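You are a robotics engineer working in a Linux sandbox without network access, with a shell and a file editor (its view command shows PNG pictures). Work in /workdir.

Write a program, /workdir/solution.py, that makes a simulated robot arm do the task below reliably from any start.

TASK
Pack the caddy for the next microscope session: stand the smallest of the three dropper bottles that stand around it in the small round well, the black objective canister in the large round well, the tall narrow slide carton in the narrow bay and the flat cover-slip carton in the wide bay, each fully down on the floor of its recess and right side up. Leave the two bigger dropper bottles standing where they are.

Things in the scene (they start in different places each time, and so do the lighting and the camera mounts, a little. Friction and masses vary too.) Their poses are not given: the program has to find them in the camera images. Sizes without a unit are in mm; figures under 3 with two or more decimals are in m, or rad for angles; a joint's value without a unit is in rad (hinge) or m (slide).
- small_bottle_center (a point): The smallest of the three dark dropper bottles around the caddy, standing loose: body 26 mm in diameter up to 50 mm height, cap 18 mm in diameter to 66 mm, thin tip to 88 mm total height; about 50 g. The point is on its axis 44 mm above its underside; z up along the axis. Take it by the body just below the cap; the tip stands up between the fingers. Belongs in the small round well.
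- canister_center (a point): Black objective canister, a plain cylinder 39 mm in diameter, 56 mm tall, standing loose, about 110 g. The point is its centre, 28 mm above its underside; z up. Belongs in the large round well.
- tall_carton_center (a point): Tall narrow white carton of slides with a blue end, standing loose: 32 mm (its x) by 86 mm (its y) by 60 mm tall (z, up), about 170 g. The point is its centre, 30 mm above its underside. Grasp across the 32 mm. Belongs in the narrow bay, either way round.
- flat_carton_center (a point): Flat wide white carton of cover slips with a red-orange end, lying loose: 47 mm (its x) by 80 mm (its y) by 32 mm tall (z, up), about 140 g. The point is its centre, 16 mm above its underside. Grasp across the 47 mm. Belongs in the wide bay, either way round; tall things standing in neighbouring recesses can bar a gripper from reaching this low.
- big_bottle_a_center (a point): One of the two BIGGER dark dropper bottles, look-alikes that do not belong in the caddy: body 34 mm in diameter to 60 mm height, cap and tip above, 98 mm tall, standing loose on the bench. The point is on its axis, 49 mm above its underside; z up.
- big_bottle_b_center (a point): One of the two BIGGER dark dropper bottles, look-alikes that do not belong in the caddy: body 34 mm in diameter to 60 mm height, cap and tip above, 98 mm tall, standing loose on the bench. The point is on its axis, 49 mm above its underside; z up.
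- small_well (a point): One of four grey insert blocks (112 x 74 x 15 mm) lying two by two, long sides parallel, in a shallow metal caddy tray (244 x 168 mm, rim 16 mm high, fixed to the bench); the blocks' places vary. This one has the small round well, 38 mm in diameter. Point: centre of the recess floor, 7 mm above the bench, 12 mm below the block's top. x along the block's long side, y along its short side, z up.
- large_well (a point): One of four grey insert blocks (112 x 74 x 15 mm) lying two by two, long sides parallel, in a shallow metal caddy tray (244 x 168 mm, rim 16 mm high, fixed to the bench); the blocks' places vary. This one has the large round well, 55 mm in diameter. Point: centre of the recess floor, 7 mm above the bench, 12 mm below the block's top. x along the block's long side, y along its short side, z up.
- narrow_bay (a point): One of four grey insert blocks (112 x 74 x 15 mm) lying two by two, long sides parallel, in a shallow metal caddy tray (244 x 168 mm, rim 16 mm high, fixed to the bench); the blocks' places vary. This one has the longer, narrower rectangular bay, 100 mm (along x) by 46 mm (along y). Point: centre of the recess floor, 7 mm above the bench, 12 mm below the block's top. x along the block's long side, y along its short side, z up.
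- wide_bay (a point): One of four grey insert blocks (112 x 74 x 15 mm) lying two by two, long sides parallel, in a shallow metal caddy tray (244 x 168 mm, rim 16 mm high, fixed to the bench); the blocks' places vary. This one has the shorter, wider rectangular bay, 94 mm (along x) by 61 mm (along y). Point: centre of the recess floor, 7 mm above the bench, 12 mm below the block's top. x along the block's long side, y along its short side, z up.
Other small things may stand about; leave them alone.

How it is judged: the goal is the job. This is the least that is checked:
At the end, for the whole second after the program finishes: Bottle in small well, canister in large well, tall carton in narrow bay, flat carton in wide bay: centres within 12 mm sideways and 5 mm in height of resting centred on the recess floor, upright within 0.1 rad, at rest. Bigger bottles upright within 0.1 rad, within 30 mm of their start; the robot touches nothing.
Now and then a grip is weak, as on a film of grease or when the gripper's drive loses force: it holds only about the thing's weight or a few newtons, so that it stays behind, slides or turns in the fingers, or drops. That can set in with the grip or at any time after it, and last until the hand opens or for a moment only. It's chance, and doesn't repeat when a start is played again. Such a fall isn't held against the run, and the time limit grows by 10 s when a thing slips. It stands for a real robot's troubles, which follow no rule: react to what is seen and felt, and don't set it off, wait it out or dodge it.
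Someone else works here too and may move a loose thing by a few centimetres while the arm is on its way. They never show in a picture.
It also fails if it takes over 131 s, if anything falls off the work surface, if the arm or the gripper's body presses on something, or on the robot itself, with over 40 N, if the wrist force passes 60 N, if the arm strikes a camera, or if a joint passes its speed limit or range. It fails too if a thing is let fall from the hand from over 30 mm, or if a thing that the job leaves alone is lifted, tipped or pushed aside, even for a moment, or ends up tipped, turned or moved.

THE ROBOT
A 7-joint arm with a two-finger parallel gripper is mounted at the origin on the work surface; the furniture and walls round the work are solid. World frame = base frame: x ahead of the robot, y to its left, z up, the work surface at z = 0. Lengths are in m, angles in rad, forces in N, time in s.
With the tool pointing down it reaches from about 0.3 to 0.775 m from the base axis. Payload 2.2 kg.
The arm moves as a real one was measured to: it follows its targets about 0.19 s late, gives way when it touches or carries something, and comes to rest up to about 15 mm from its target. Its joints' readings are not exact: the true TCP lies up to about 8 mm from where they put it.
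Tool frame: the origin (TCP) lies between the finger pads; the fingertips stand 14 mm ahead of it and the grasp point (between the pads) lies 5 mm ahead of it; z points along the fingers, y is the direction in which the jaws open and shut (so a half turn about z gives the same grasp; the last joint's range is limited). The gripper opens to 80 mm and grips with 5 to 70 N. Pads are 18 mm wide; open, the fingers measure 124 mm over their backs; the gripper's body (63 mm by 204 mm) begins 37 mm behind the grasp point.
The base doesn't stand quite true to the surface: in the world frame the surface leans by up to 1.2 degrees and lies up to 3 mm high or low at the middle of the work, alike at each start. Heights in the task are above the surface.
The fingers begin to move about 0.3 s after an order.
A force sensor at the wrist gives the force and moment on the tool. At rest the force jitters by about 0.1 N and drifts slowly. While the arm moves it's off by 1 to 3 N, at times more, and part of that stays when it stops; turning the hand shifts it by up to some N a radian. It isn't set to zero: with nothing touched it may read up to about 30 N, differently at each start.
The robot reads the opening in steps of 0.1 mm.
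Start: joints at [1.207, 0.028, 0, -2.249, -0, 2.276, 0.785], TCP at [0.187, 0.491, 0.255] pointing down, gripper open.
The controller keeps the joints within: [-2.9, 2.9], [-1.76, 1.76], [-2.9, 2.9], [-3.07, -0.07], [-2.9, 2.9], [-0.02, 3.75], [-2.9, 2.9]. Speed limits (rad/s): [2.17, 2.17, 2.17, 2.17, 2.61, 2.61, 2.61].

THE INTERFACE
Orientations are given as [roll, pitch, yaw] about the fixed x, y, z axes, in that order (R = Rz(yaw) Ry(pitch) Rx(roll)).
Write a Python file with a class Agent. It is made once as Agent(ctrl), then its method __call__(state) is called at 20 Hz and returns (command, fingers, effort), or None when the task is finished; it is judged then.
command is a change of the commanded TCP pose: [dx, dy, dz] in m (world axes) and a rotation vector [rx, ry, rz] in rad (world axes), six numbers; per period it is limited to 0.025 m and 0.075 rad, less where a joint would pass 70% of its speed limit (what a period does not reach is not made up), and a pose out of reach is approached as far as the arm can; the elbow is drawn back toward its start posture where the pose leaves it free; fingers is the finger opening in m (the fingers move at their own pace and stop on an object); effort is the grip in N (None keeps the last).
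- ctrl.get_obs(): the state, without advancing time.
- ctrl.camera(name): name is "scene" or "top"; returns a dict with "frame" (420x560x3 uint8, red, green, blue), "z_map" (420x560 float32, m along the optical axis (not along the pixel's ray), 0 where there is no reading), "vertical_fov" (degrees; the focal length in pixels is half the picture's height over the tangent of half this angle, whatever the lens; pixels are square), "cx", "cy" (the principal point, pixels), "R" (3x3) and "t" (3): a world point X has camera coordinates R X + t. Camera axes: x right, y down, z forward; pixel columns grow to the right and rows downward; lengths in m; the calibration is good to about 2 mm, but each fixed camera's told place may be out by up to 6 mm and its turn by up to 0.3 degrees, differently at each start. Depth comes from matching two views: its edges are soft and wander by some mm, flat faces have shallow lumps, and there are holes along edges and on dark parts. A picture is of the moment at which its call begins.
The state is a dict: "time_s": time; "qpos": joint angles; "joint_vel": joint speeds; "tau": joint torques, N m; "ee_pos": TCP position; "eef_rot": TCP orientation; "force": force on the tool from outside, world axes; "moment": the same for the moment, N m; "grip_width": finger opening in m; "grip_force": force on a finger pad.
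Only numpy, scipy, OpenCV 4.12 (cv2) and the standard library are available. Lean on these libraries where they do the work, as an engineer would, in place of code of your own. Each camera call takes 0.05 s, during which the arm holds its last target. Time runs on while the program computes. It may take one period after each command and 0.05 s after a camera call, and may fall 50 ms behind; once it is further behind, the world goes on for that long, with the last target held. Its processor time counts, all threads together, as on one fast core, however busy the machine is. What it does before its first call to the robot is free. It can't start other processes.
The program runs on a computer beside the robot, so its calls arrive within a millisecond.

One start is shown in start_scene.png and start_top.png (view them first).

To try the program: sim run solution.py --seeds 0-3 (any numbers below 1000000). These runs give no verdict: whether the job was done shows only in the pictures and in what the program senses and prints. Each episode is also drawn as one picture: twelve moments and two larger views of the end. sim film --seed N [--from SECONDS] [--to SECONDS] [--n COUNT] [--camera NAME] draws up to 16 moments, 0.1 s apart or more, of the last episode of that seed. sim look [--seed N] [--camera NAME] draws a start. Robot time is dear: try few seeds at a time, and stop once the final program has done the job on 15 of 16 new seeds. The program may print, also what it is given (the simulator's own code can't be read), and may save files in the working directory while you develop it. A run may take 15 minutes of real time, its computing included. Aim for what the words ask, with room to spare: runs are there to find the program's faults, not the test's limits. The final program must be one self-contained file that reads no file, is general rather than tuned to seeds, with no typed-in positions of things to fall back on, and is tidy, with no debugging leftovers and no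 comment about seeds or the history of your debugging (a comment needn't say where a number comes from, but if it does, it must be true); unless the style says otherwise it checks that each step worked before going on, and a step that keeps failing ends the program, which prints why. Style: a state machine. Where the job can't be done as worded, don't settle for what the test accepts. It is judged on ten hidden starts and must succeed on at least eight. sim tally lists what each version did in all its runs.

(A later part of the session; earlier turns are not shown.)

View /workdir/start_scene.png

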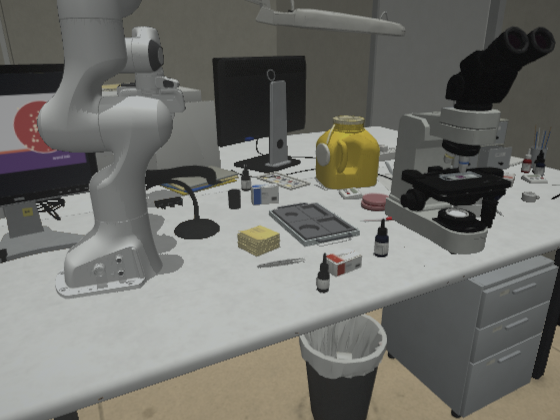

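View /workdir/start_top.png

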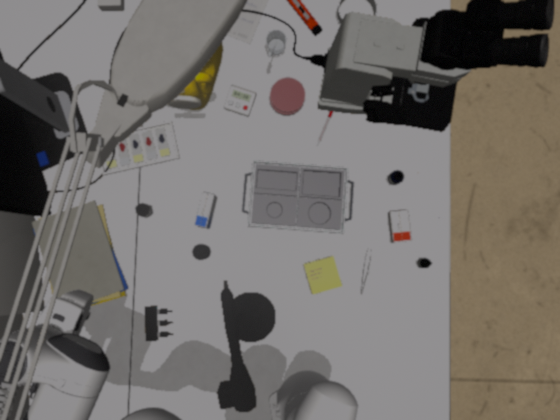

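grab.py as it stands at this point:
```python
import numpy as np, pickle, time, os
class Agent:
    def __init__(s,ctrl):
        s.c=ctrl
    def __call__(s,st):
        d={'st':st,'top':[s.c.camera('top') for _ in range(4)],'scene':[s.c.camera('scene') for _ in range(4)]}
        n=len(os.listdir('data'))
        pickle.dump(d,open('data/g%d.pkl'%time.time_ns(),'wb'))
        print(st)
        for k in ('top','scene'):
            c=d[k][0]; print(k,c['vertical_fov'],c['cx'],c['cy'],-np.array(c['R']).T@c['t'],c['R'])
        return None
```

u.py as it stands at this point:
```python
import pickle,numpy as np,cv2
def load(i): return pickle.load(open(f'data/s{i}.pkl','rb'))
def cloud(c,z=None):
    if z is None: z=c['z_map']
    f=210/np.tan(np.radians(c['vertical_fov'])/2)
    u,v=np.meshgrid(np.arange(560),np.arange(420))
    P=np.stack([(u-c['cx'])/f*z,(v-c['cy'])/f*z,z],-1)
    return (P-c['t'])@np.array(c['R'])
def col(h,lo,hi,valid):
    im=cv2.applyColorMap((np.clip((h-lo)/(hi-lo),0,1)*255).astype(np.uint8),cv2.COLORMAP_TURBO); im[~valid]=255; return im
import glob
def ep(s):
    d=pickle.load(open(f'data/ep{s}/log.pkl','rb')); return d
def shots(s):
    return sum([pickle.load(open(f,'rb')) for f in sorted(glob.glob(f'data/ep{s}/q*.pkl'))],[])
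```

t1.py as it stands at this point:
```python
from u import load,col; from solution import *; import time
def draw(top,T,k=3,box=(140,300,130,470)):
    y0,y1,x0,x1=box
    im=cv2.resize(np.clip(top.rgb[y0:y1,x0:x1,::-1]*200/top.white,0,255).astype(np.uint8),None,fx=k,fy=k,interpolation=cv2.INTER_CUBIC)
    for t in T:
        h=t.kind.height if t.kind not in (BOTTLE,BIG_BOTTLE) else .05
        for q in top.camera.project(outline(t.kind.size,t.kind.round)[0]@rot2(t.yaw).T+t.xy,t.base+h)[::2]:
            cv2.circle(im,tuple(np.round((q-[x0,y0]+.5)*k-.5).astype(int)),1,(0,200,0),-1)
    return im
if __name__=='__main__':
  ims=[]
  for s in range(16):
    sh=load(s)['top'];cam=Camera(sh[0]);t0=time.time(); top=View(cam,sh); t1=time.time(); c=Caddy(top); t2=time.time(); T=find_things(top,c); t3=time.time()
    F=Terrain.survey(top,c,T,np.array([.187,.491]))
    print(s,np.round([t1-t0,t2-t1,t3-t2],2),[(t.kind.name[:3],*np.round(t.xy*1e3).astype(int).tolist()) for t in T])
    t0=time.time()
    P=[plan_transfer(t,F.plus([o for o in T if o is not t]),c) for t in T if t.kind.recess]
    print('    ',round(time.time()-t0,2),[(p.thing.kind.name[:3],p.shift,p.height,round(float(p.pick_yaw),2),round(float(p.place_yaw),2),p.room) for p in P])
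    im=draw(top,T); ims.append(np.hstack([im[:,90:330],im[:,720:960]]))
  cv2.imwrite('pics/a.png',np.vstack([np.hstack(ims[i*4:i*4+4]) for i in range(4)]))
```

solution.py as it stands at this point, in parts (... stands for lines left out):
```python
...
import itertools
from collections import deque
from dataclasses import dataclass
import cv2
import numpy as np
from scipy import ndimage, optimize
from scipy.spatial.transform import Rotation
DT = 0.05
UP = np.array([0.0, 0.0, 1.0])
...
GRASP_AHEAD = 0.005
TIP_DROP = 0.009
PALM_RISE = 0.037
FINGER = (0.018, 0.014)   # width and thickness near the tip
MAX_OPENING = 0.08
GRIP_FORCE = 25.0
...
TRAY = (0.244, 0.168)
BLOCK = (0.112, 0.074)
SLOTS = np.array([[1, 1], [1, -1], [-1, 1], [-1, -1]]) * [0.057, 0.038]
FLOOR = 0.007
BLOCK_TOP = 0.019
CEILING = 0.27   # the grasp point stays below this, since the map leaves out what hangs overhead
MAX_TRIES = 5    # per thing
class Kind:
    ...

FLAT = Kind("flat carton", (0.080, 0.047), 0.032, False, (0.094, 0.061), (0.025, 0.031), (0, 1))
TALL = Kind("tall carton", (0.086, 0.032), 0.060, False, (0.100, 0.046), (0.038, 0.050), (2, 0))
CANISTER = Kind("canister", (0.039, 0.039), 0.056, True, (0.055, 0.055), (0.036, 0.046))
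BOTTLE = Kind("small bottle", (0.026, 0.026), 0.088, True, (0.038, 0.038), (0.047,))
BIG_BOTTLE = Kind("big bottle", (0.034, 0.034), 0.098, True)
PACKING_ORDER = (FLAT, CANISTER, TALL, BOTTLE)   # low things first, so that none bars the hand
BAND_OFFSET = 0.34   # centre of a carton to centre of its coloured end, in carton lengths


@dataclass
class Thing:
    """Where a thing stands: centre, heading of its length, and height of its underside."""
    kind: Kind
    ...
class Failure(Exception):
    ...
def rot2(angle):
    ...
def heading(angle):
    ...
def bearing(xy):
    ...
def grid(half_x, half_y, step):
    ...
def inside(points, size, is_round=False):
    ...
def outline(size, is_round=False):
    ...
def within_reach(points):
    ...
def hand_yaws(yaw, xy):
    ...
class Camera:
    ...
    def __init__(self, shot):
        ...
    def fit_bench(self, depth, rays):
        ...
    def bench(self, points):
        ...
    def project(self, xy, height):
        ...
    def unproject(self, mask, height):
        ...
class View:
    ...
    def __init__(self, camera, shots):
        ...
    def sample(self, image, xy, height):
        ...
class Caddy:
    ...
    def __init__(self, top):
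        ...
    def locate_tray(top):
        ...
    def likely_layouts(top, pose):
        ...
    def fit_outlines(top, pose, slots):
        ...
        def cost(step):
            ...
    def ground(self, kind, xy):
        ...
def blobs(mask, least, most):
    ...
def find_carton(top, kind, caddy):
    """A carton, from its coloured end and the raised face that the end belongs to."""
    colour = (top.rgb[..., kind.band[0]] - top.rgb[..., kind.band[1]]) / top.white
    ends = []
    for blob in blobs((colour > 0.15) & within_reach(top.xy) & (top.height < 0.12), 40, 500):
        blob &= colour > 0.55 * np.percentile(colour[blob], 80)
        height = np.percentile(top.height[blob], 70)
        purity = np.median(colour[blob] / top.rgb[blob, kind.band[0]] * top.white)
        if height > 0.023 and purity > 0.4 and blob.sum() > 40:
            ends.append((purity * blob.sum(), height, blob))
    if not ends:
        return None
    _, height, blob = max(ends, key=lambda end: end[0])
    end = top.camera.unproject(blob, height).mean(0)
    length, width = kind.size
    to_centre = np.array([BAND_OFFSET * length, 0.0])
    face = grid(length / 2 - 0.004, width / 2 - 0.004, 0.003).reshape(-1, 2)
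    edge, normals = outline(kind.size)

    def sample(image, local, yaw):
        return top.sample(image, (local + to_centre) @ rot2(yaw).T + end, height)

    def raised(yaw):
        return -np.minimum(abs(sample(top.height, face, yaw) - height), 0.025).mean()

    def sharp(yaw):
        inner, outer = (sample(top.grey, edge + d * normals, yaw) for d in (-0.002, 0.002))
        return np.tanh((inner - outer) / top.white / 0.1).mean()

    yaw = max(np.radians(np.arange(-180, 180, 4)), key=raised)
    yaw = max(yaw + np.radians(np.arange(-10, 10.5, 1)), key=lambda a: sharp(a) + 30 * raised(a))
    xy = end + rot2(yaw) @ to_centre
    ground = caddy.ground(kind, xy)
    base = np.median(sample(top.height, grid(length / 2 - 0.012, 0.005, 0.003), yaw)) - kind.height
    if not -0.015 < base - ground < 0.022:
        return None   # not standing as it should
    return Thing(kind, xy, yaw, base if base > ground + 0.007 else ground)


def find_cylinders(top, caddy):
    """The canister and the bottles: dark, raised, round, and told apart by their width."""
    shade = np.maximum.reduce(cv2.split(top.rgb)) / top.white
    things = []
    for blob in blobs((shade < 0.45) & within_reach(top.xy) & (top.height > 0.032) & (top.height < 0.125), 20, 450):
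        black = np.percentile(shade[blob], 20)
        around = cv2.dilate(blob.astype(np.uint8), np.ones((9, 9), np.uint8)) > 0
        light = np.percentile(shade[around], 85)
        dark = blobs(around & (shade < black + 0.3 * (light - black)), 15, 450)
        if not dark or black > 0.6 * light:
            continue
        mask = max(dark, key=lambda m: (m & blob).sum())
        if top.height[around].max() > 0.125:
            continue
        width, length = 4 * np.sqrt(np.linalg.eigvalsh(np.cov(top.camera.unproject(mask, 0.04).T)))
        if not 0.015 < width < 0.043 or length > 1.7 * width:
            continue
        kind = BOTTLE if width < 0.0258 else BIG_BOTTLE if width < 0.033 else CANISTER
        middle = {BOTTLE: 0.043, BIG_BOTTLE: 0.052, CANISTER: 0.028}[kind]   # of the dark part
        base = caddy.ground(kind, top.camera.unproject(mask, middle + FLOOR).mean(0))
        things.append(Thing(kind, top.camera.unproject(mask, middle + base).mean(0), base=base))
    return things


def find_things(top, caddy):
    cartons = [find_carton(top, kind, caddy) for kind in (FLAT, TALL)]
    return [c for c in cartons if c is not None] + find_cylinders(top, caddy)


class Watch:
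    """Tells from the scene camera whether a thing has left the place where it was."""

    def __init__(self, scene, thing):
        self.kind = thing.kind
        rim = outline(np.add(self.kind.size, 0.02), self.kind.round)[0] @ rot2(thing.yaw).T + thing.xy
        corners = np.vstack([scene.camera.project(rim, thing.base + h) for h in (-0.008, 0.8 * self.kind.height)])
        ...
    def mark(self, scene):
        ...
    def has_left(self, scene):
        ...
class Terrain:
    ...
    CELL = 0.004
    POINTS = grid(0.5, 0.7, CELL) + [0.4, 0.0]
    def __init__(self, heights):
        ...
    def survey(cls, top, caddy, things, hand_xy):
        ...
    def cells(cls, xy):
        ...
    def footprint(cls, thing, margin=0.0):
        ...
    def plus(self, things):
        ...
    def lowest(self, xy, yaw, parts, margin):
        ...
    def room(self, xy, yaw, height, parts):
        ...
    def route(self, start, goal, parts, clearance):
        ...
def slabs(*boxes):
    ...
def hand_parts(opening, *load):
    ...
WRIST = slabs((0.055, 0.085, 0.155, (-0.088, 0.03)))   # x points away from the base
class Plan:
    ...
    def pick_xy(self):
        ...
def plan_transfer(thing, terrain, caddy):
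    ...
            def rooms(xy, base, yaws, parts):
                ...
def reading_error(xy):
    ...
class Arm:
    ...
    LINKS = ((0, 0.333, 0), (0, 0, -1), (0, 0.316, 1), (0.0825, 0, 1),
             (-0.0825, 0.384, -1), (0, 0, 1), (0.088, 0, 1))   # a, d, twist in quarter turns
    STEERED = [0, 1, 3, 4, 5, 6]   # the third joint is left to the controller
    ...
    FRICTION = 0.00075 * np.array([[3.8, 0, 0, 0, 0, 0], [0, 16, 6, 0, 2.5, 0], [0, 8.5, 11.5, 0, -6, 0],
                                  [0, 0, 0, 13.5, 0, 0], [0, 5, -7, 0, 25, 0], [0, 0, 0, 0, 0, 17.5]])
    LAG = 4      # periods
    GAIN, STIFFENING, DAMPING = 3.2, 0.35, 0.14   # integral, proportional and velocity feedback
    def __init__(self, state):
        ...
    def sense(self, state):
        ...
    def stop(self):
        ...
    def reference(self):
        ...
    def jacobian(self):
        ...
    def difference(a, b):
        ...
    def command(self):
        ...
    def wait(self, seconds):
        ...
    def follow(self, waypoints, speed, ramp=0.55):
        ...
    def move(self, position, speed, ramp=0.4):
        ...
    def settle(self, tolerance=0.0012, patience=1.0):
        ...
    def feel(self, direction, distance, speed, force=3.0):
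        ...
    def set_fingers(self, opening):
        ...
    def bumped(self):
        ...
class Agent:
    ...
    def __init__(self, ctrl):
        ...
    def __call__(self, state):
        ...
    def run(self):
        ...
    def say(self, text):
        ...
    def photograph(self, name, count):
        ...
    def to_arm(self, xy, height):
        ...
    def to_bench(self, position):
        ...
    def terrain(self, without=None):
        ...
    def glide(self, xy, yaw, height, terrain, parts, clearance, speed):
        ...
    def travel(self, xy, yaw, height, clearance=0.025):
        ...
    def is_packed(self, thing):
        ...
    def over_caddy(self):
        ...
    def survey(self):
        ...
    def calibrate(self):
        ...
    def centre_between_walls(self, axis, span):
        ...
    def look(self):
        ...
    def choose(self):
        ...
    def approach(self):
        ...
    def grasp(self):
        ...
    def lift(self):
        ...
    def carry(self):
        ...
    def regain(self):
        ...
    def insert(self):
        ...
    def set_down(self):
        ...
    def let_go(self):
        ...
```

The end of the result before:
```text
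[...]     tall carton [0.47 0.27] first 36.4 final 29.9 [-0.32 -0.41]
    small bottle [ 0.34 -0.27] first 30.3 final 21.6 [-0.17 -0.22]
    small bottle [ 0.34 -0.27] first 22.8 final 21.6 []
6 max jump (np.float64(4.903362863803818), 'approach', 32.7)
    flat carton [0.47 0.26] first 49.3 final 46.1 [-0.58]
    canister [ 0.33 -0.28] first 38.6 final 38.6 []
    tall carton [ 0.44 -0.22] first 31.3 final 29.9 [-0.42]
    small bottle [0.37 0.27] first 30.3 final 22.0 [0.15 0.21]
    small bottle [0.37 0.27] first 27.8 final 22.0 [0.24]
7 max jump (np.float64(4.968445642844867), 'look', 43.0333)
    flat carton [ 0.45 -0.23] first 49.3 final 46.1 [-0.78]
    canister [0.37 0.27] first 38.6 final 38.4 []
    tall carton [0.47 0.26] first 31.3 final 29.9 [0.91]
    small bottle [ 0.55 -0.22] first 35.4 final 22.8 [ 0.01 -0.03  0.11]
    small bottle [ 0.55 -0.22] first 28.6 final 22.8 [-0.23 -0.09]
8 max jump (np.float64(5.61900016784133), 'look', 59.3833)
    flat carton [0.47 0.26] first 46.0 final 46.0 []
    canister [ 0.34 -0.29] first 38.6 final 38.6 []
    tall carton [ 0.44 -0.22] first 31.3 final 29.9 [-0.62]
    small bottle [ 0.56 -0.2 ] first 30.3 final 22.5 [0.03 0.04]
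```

```bash
cd /workdir; mkdir -p old; sim run grab.py --seeds 100-123 | grep -c "ran"; i=16; for f in $(ls data/g*.pkl | sort); do mv $f data/s$i.pkl; i=$((i+1)); done
cat > v.py <<'E'
from u import *; from solution import *; import collections
R=collections.defaultdict(list); ims=[]
for s in range(40):
    d=load(s); cam=Camera(d['top'][0]); top=View(cam,d['top']); c=Caddy(top); T=find_things(top,c)
    if sorted(t.kind.name for t in T)!=['big bottle']*2+['canister','flat carton','small bottle','tall carton']: print('BAD',s,[(t.kind.name,t.xy) for t in T])
    sc=Camera(d['scene'][0]); v=View(sc,d['scene'])
    for t in T:
        if not t.kind.round or t.xy[1]>.35: continue
        h={BOTTLE:.042,BIG_BOTTLE:.048,CANISTER:.02}[t.kind]
        ray=t.xy-sc.eye[:2]; ray/=np.linalg.norm(ray); lat=np.array([ray[1],-ray[0]])
        o=np.arange(-.035,.035,.0005); g=v.sample(v.grey,t.xy+o[:,None]*lat,h); m=g<g.min()+.35*(np.percentile(g,85)-g.min())
        w=m.sum()*.5
        if w<t.kind.size[0]*1e3+4: R[(round(t.xy[0]*5),int(np.sign(t.xy[1])),t.kind.name)].append((o[m].mean()*1e3,w))
        if t.kind is BOTTLE and len(ims)<16:
            u,w_=cam.project(t.xy,.03).astype(int); im=cv2.resize(np.clip(top.rgb[w_-11:w_+11,u-11:u+11,::-1]*200/top.white,0,255).astype(np.uint8),None,fx=11,fy=11,interpolation=cv2.INTER_CUBIC)
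            for hh,r,cl in ((0,.023,(255,0,0)),(.048,.023,(0,255,0)),(.088,.003,(0,0,255))):
                for q in cam.project(outline((r,r),True)[0]+t.xy,hh): cv2.circle(im,tuple(np.round((q-[u-11,w_-11]+.5)*11-.5).astype(int)),1,cl,-1)
            ims.append(im)
for k in sorted(R): a=np.array(R[k]); print(k,len(a),np.round(a.mean(0),1),np.round(a.std(0),1))
cv2.imwrite('pics/a.png',np.vstack([np.hstack(ims[:8]),np.hstack(ims[8:16])]))
E
python3 v.py
```

View /workdir/pics/a.png

```text
24
BAD 31 [('flat carton', array([0.45403742, 0.26498123])), ('tall carton', array([ 0.43805011, -0.22797817])), ('canister', array([ 0.55488728, -0.21765939])), ('small bottle', array([0.41218999, 0.41280379])), ('small bottle', array([0.35469394, 0.27389598])), ('big bottle', array([ 0.32581035, -0.2806546 ]))]
BAD 34 [('tall carton', array([0.46818226, 0.27420047])), ('canister', array([ 0.53950232, -0.19733415])), ('big bottle', array([0.41984543, 0.41541391])), ('small bottle', array([0.35377755, 0.26905796])), ('small bottle', array([ 0.33115054, -0.26488101]))]
(2, -1, 'big bottle') 9 [ 7.1 33.1] [3.3 2.6]
(2, -1, 'canister') 13 [-1.4 36.6] [3.2 0.4]
(2, -1, 'small bottle') 10 [ 4.2 19.6] [3.9 2.4]
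(2, 1, 'big bottle') 8 [-3.3 31.2] [4.9 2.6]
(2, 1, 'canister') 14 [ 0.  35.9] [4.1 0.7]
(2, 1, 'small bottle') 16 [-1.1 19.9] [5.8 2.2]
(3, -1, 'big bottle') 13 [ 3.9 31. ] [5.9 1.9]
(3, -1, 'canister') 13 [ 0.  36.2] [5.5 0.5]
(3, -1, 'small bottle') 12 [ 2.6 19.7] [3.8 2.8]
```

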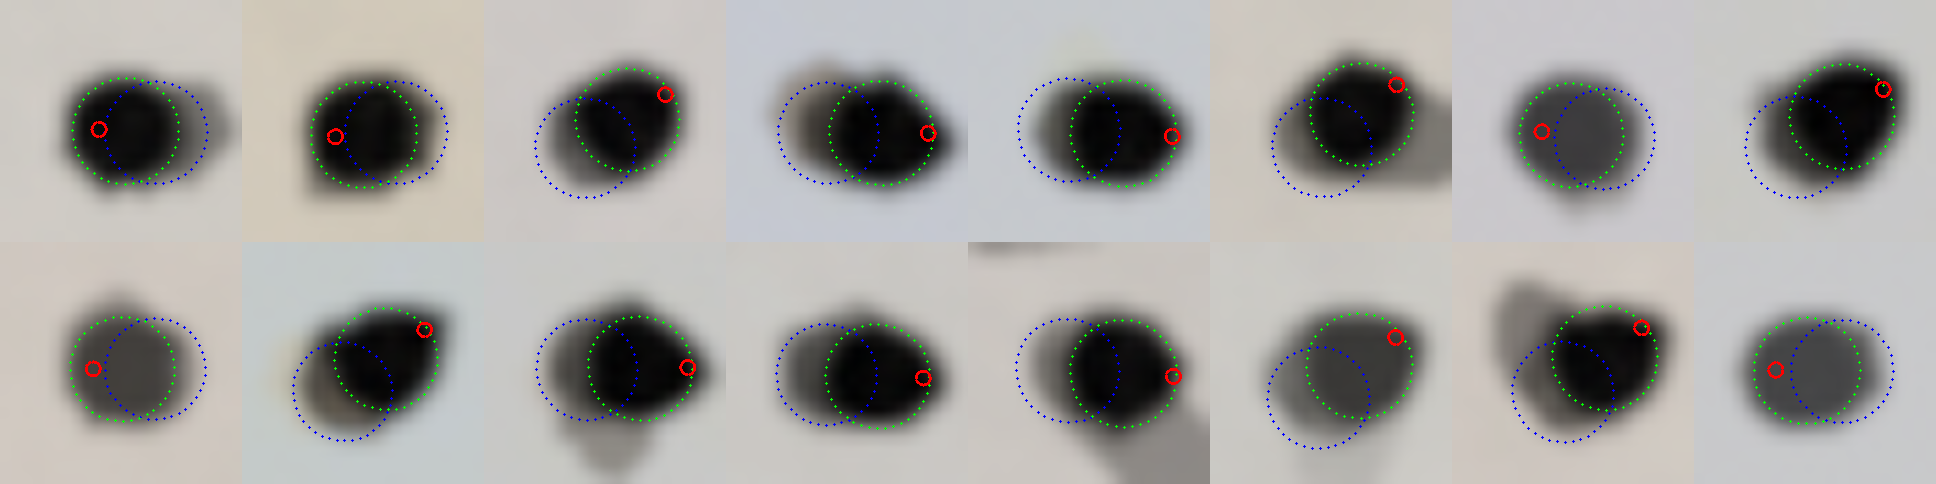

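```bash
cd /workdir; cat > v.py <<'E'
from u import *; from solution import *; from t1 import draw
ims=[]
for s in (31,34):
    d=load(s); cam=Camera(d['top'][0]); top=View(cam,d['top']); c=Caddy(top); T=find_things(top,c)
    ims.append(np.vstack([draw(top,T,3,(140,300,120,450)),cv2.resize(col(top.height,-.01,.09,top.height>-1)[140:300,120:450],None,fx=3,fy=3,interpolation=0)]))
    print(top.white)
cv2.imwrite('pics/a.png',np.hstack(ims))
E
python3 v.py
```

View /workdir/pics/a.png

```text
148.47625732421875
154.31649780273438
```

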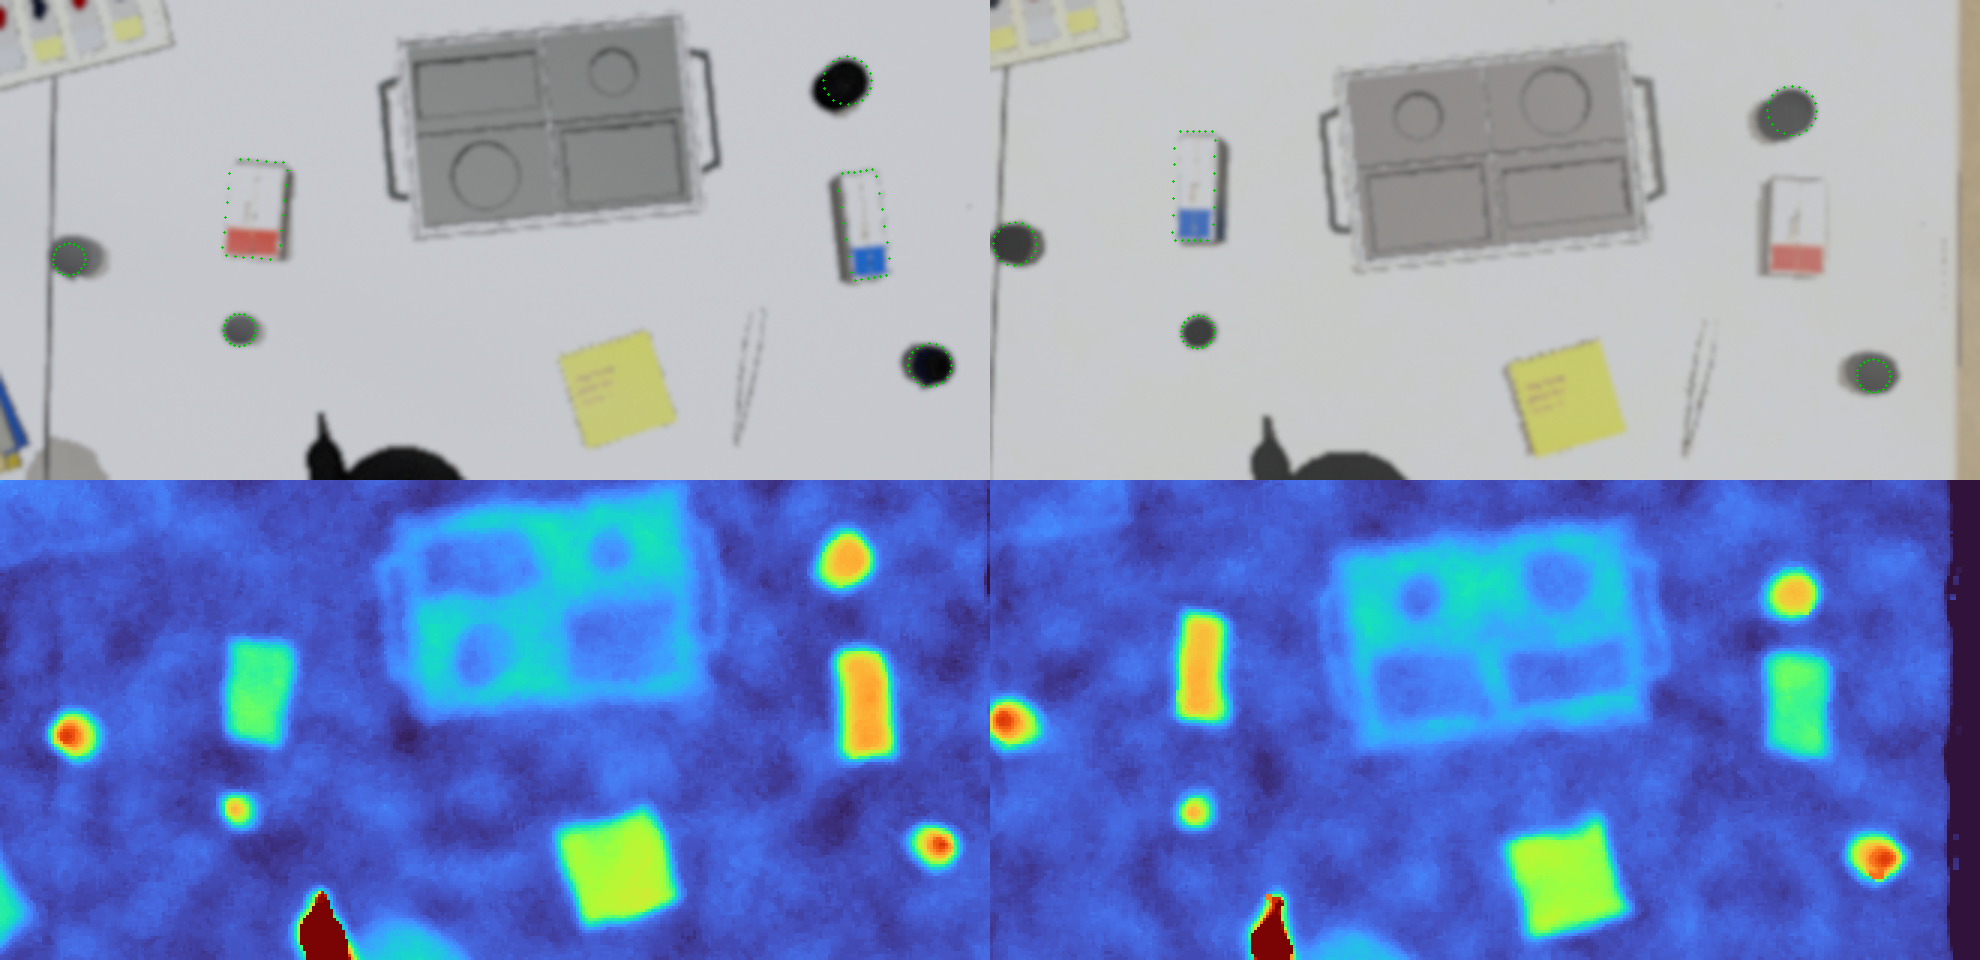

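```bash
cd /workdir; python3 - <<'E'
s=open('/workdir/solution.py').read()
def rep(a,b):
    global s
    assert a in s,a
    s=s.replace(a,b)
a=s.index("def find_cylinders"); b=s.index("class Watch:")
s=s[:a]+'''def find_cylinders(top, caddy, cartons):
    """The canister and the bottles: darker than their surroundings, raised, and round."""
    shade = np.maximum.reduce(cv2.split(top.rgb))
    surroundings = cv2.morphologyEx(shade, cv2.MORPH_CLOSE, np.ones((27, 27), np.uint8))
    candidates = (shade < 0.75 * surroundings) & (top.height > 0.035) & (top.height < 0.125) & within_reach(top.xy)
    for carton in cartons:
        candidates[candidates] = ~inside((top.xy[candidates] - carton.xy) @ rot2(carton.yaw),
                                         np.add(carton.kind.size, 0.016))
    things = []
    for blob in blobs(candidates, 20, 450):
        around = cv2.dilate(blob.astype(np.uint8), np.ones((11, 11), np.uint8)) > 0
        black, light = np.percentile(shade[blob], 20), np.percentile(shade[around & ~blob], 65)
        dark = blobs(around & (shade < black + 0.3 * (light - black)), 15, 450)
        if not dark or black > 0.75 * light or top.height[around].max() > 0.125:
            continue
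        mask = max(dark, key=lambda m: (m & blob).sum())
        points = top.camera.unproject(mask, 0.035)
        width, length = 4 * np.sqrt(np.linalg.eigvalsh(np.cov(points.T)))
        ground = caddy.ground(BOTTLE, points.mean(0))
        peak = np.percentile(top.height[mask], 90) - ground
        if not 0.015 < width < 0.043 or length > 1.7 * width:
            continue
        DBG.append((points.mean(0),width,length,peak,black/light,ground))
        kind = BOTTLE if width < 0.0258 else BIG_BOTTLE if width < 0.033 else CANISTER
        middle = 0.035 if kind is BIG_BOTTLE else 0.029   # height of the dark outline's centre
        base = caddy.ground(kind, top.camera.unproject(mask, middle + FLOOR).mean(0))
        things.append(Thing(kind, top.camera.unproject(mask, middle + base).mean(0), base=base))
    return things

DBG=[]
def find_things(top, caddy):
    cartons = [find_carton(top, kind, caddy) for kind in (FLAT, TALL)]
    cartons = [carton for carton in cartons if carton is not None]
    return cartons + find_cylinders(top, caddy, cartons)


'''+s[b:]
rep("        if height > 0.023 and purity > 0.4 and blob.sum() > 40:","        DB2.append((kind.name,blob.sum(),height,purity,top.xy[blob].mean(0)))\n        if height > 0.023 and purity > 0.25 and blob.sum() > 40:")
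rep("DBG=[]","DBG=[];DB2=[]")
rep("colour > 0.15","colour > 0.12")
open('/workdir/solution.py','w').write(s)
E
cat > t2.py <<'E'
from u import *; from solution import *; import solution as S, sys, os
def cases():
    for s in range(40):
        d=load(s); cam=Camera(d['top'][0]); top=View(cam,d['top'])
        f=f'old/c{s}.pkl'
        if not os.path.exists(f): pickle.dump(Caddy(top),open(f,'wb'))
        yield 's%d'%s,top,pickle.load(open(f,'rb'))
    for p in sorted(glob.glob('data/ep*')):
        s=p[7:]; A=[x[3] for x in shots(s) if x[0]=='top']
        if len(A)<11: continue
        cam=Camera(A[0]); c=Caddy(View(cam,A[1:7]))
        for i in range(7,len(A),4): yield 'e%s.%d'%(s,i),View(cam,A[i:i+4]),c
if __name__=='__main__':
  for n,top,c in cases():
    T=find_things(top,c)
    if sorted(t.kind.name for t in T)!=['big bottle']*2+['canister','flat carton','small bottle','tall carton']: print('BAD',n,[(t.kind.name,t.xy.round(3)) for t in T])
  im=np.full((800,1400,3),255,np.uint8)
  for p,w,l,h,b,g in S.DBG: cv2.circle(im,(int((w*1e3-14)*50),int(800-(h*1e3-30)*12)),3,(0,0,255) if g>0 else (255,0,0) if b>.25 else (0,0,0),-1)
  for w in range(16,42,2): cv2.putText(im,str(w),((w-14)*50,790),0,.5,0)
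  for h in range(40,95,5): cv2.putText(im,str(h),(0,800-(h-30)*12),0,.5,0)
  cv2.imwrite('pics/a.png',im)
  import collections; R=collections.defaultdict(list)
  for k,n,h,p,xy in S.DB2: R[k,round(xy[0]*5),round(xy[1]*5)].append((n,h*1e3,p*100))
  for k in sorted(R): a=np.array(R[k]); print(k,len(a),a.min(0).round(),a.max(0).round())
E
python3 t2.py
```

View /workdir/pics/a.png

```text
('flat carton', 1, -4) 1 [  99. -897.   13.] [  99. -897.   13.]
('flat carton', 1, -3) 1 [ 175. -896.   13.] [ 175. -896.   13.]
('flat carton', 1, -2) 1 [ 42. -20.  14.] [ 42. -20.  14.]
('flat carton', 1, 0) 2 [145.  41.  11.] [292.  42.  12.]
('flat carton', 2, -1) 23 [125.  30.  37.] [138.  36.  67.]
('flat carton', 2, 0) 20 [60. 38. 11.] [133.  42.  67.]
('flat carton', 2, 1) 27 [121.  30.  48.] [141.  36.  68.]
('flat carton', 3, -2) 4 [ 67. -33.  13.] [ 75. -11.  14.]
('flat carton', 3, 0) 12 [122.  36.  56.] [128.  40.  66.]
('flat carton', 3, 2) 36 [22.  0. 47.] [28.  9. 74.]
('tall carton', 1, 2) 62 [76. 13. 43.] [104.  24.  67.]
('tall carton', 1, 3) 39 [51. 11. 33.] [71. 19. 42.]
('tall carton', 2, -1) 35 [81. 54. 47.] [92. 63. 76.]
('tall carton', 2, 0) 5 [85. 62. 68.] [89. 66. 70.]
('tall carton', 2, 1) 33 [79. 55. 52.] [95. 65. 75.]
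('tall carton', 2, 2) 17 [77. 16. 49.] [99. 25. 64.]
('tall carton', 3, 0) 6 [88. 63. 61.] [92. 65. 77.]
```

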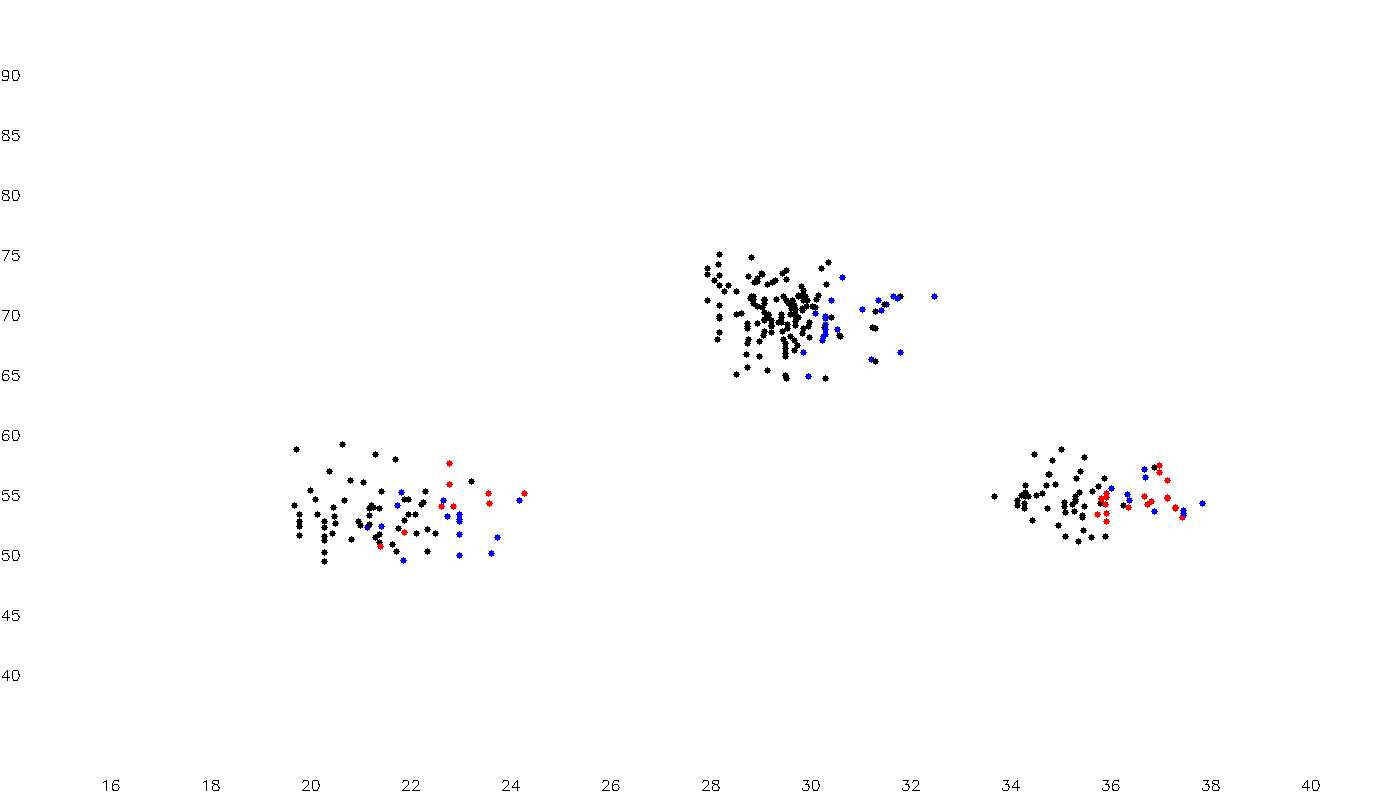

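```bash
cd /workdir; python3 - <<'E'
s=open('/workdir/solution.py').read()
def rep(a,b):
    global s
    assert a in s,a
    s=s.replace(a,b)
rep("        DBG.append((points.mean(0),width,length,peak,black/light,ground))\n","")
rep("        DB2.append((kind.name,blob.sum(),height,purity,top.xy[blob].mean(0)))\n","")
rep("DBG=[];DB2=[]\n","\n")
rep("height > 0.023 and purity","height > kind.height - 0.012 and purity")
rep('''        ground = caddy.ground(BOTTLE, points.mean(0))
        peak = np.percentile(top.height[mask], 90) - ground
''','''        peak = np.percentile(top.height[mask], 90) - caddy.ground(BOTTLE, points.mean(0))
''')
rep("        kind = BOTTLE if width < 0.0258 else BIG_BOTTLE if width < 0.033 else CANISTER\n","        kind = min(LOOKS, key=lambda k: np.hypot(width - LOOKS[k][0], 0.3 * (peak - LOOKS[k][1])))\n")
rep("        middle = 0.035 if kind is BIG_BOTTLE else 0.029   # height of the dark outline's centre\n","        middle = LOOKS[kind][2]\n")
rep("BAND_OFFSET =","""# The dark cylinders as the top camera blurs them: width, height, and height of the outline's centre.
LOOKS = {BOTTLE: (0.0215, 0.054, 0.028), BIG_BOTTLE: (0.0297, 0.070, 0.035), CANISTER: (0.0356, 0.055, 0.028)}
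BAND_OFFSET =""")
open('/workdir/solution.py','w').write(s)
E
sed -i '/im=np.full((800/,$d' t2.py; python3 t2.py
cat > v.py <<'E'
from u import *; from solution import *
ims=[]
for s in (4,6,7,8):
    d=ep(s); A=shots(s); C=[x for x in A if x[0]=='scene']; sc=Camera(C[0][3]); TT=np.array([l['time_s'] for l in d['log']])
    K=[x for x in C if x[2]=='lift']; row=[]
    for a,b in list(zip(K[::2],K[1::2]))[:4]:
        l=d['log'][abs(TT-a[1]).argmin()]; kind=[k for k in PACKING_ORDER if k.name==l['k']][0]
        t=Thing(kind,l['b'][:2],l['yaw']); va,vb=View(sc,[a[3]]),View(sc,[b[3]]); w=Watch(va,t)
        u,v=sc.project(t.xy,.03).astype(int); m=va.rgb.copy(); m[w.pixels]=[0,255,0]; m[w.pixels&(w.mark(vb)<w.faint)]=[255,0,0]
        print(s,kind.name,w.pixels.sum(),np.mean(w.mark(vb)[w.pixels]<w.faint),d['log'][abs(TT-b[1]).argmin()]['b'][2]-l['b'][2])
        row+=[cv2.resize(x[v-25:v+25,u-20:u+20,::-1].astype(np.uint8),None,fx=4,fy=4,interpolation=0) for x in (va.rgb,m,vb.rgb)]
    ims.append(np.hstack(row))
cv2.imwrite('pics/a.png',np.vstack(ims))
E
python3 v.py
```

View /workdir/pics/a.png

```text
4 flat carton 129 0.5581395348837209 0.012510517575236468
4 canister 144 0.006944444444444444 0.013889240705946597
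4 canister 145 0.2689655172413793 0.012952995220692487
4 tall carton 100 0.22 0.012121343630693483
6 flat carton 60 0.48333333333333334 0.01248748216156119
6 canister 388 0.2654639175257732 0.013569984223543677
6 tall carton 179 0.3240223463687151 0.014374241581801402
6 small bottle 35 0.4857142857142857 0.013414680453906015
7 flat carton 138 0.4855072463768116 0.012830927902915155
7 canister 141 0.2624113475177305 0.012756719407398115
7 tall carton 103 0.22330097087378642 0.011699943659959883
7 small bottle 127 0.5511811023622047 0.0152333948796144
8 flat carton 50 0.54 0.012352104718318938
8 canister 389 0.2493573264781491 0.013106321216644921
8 tall carton 193 0.23834196891191708 0.012531501927742827
8 small bottle 125 0.576 0.015019813177347914
```

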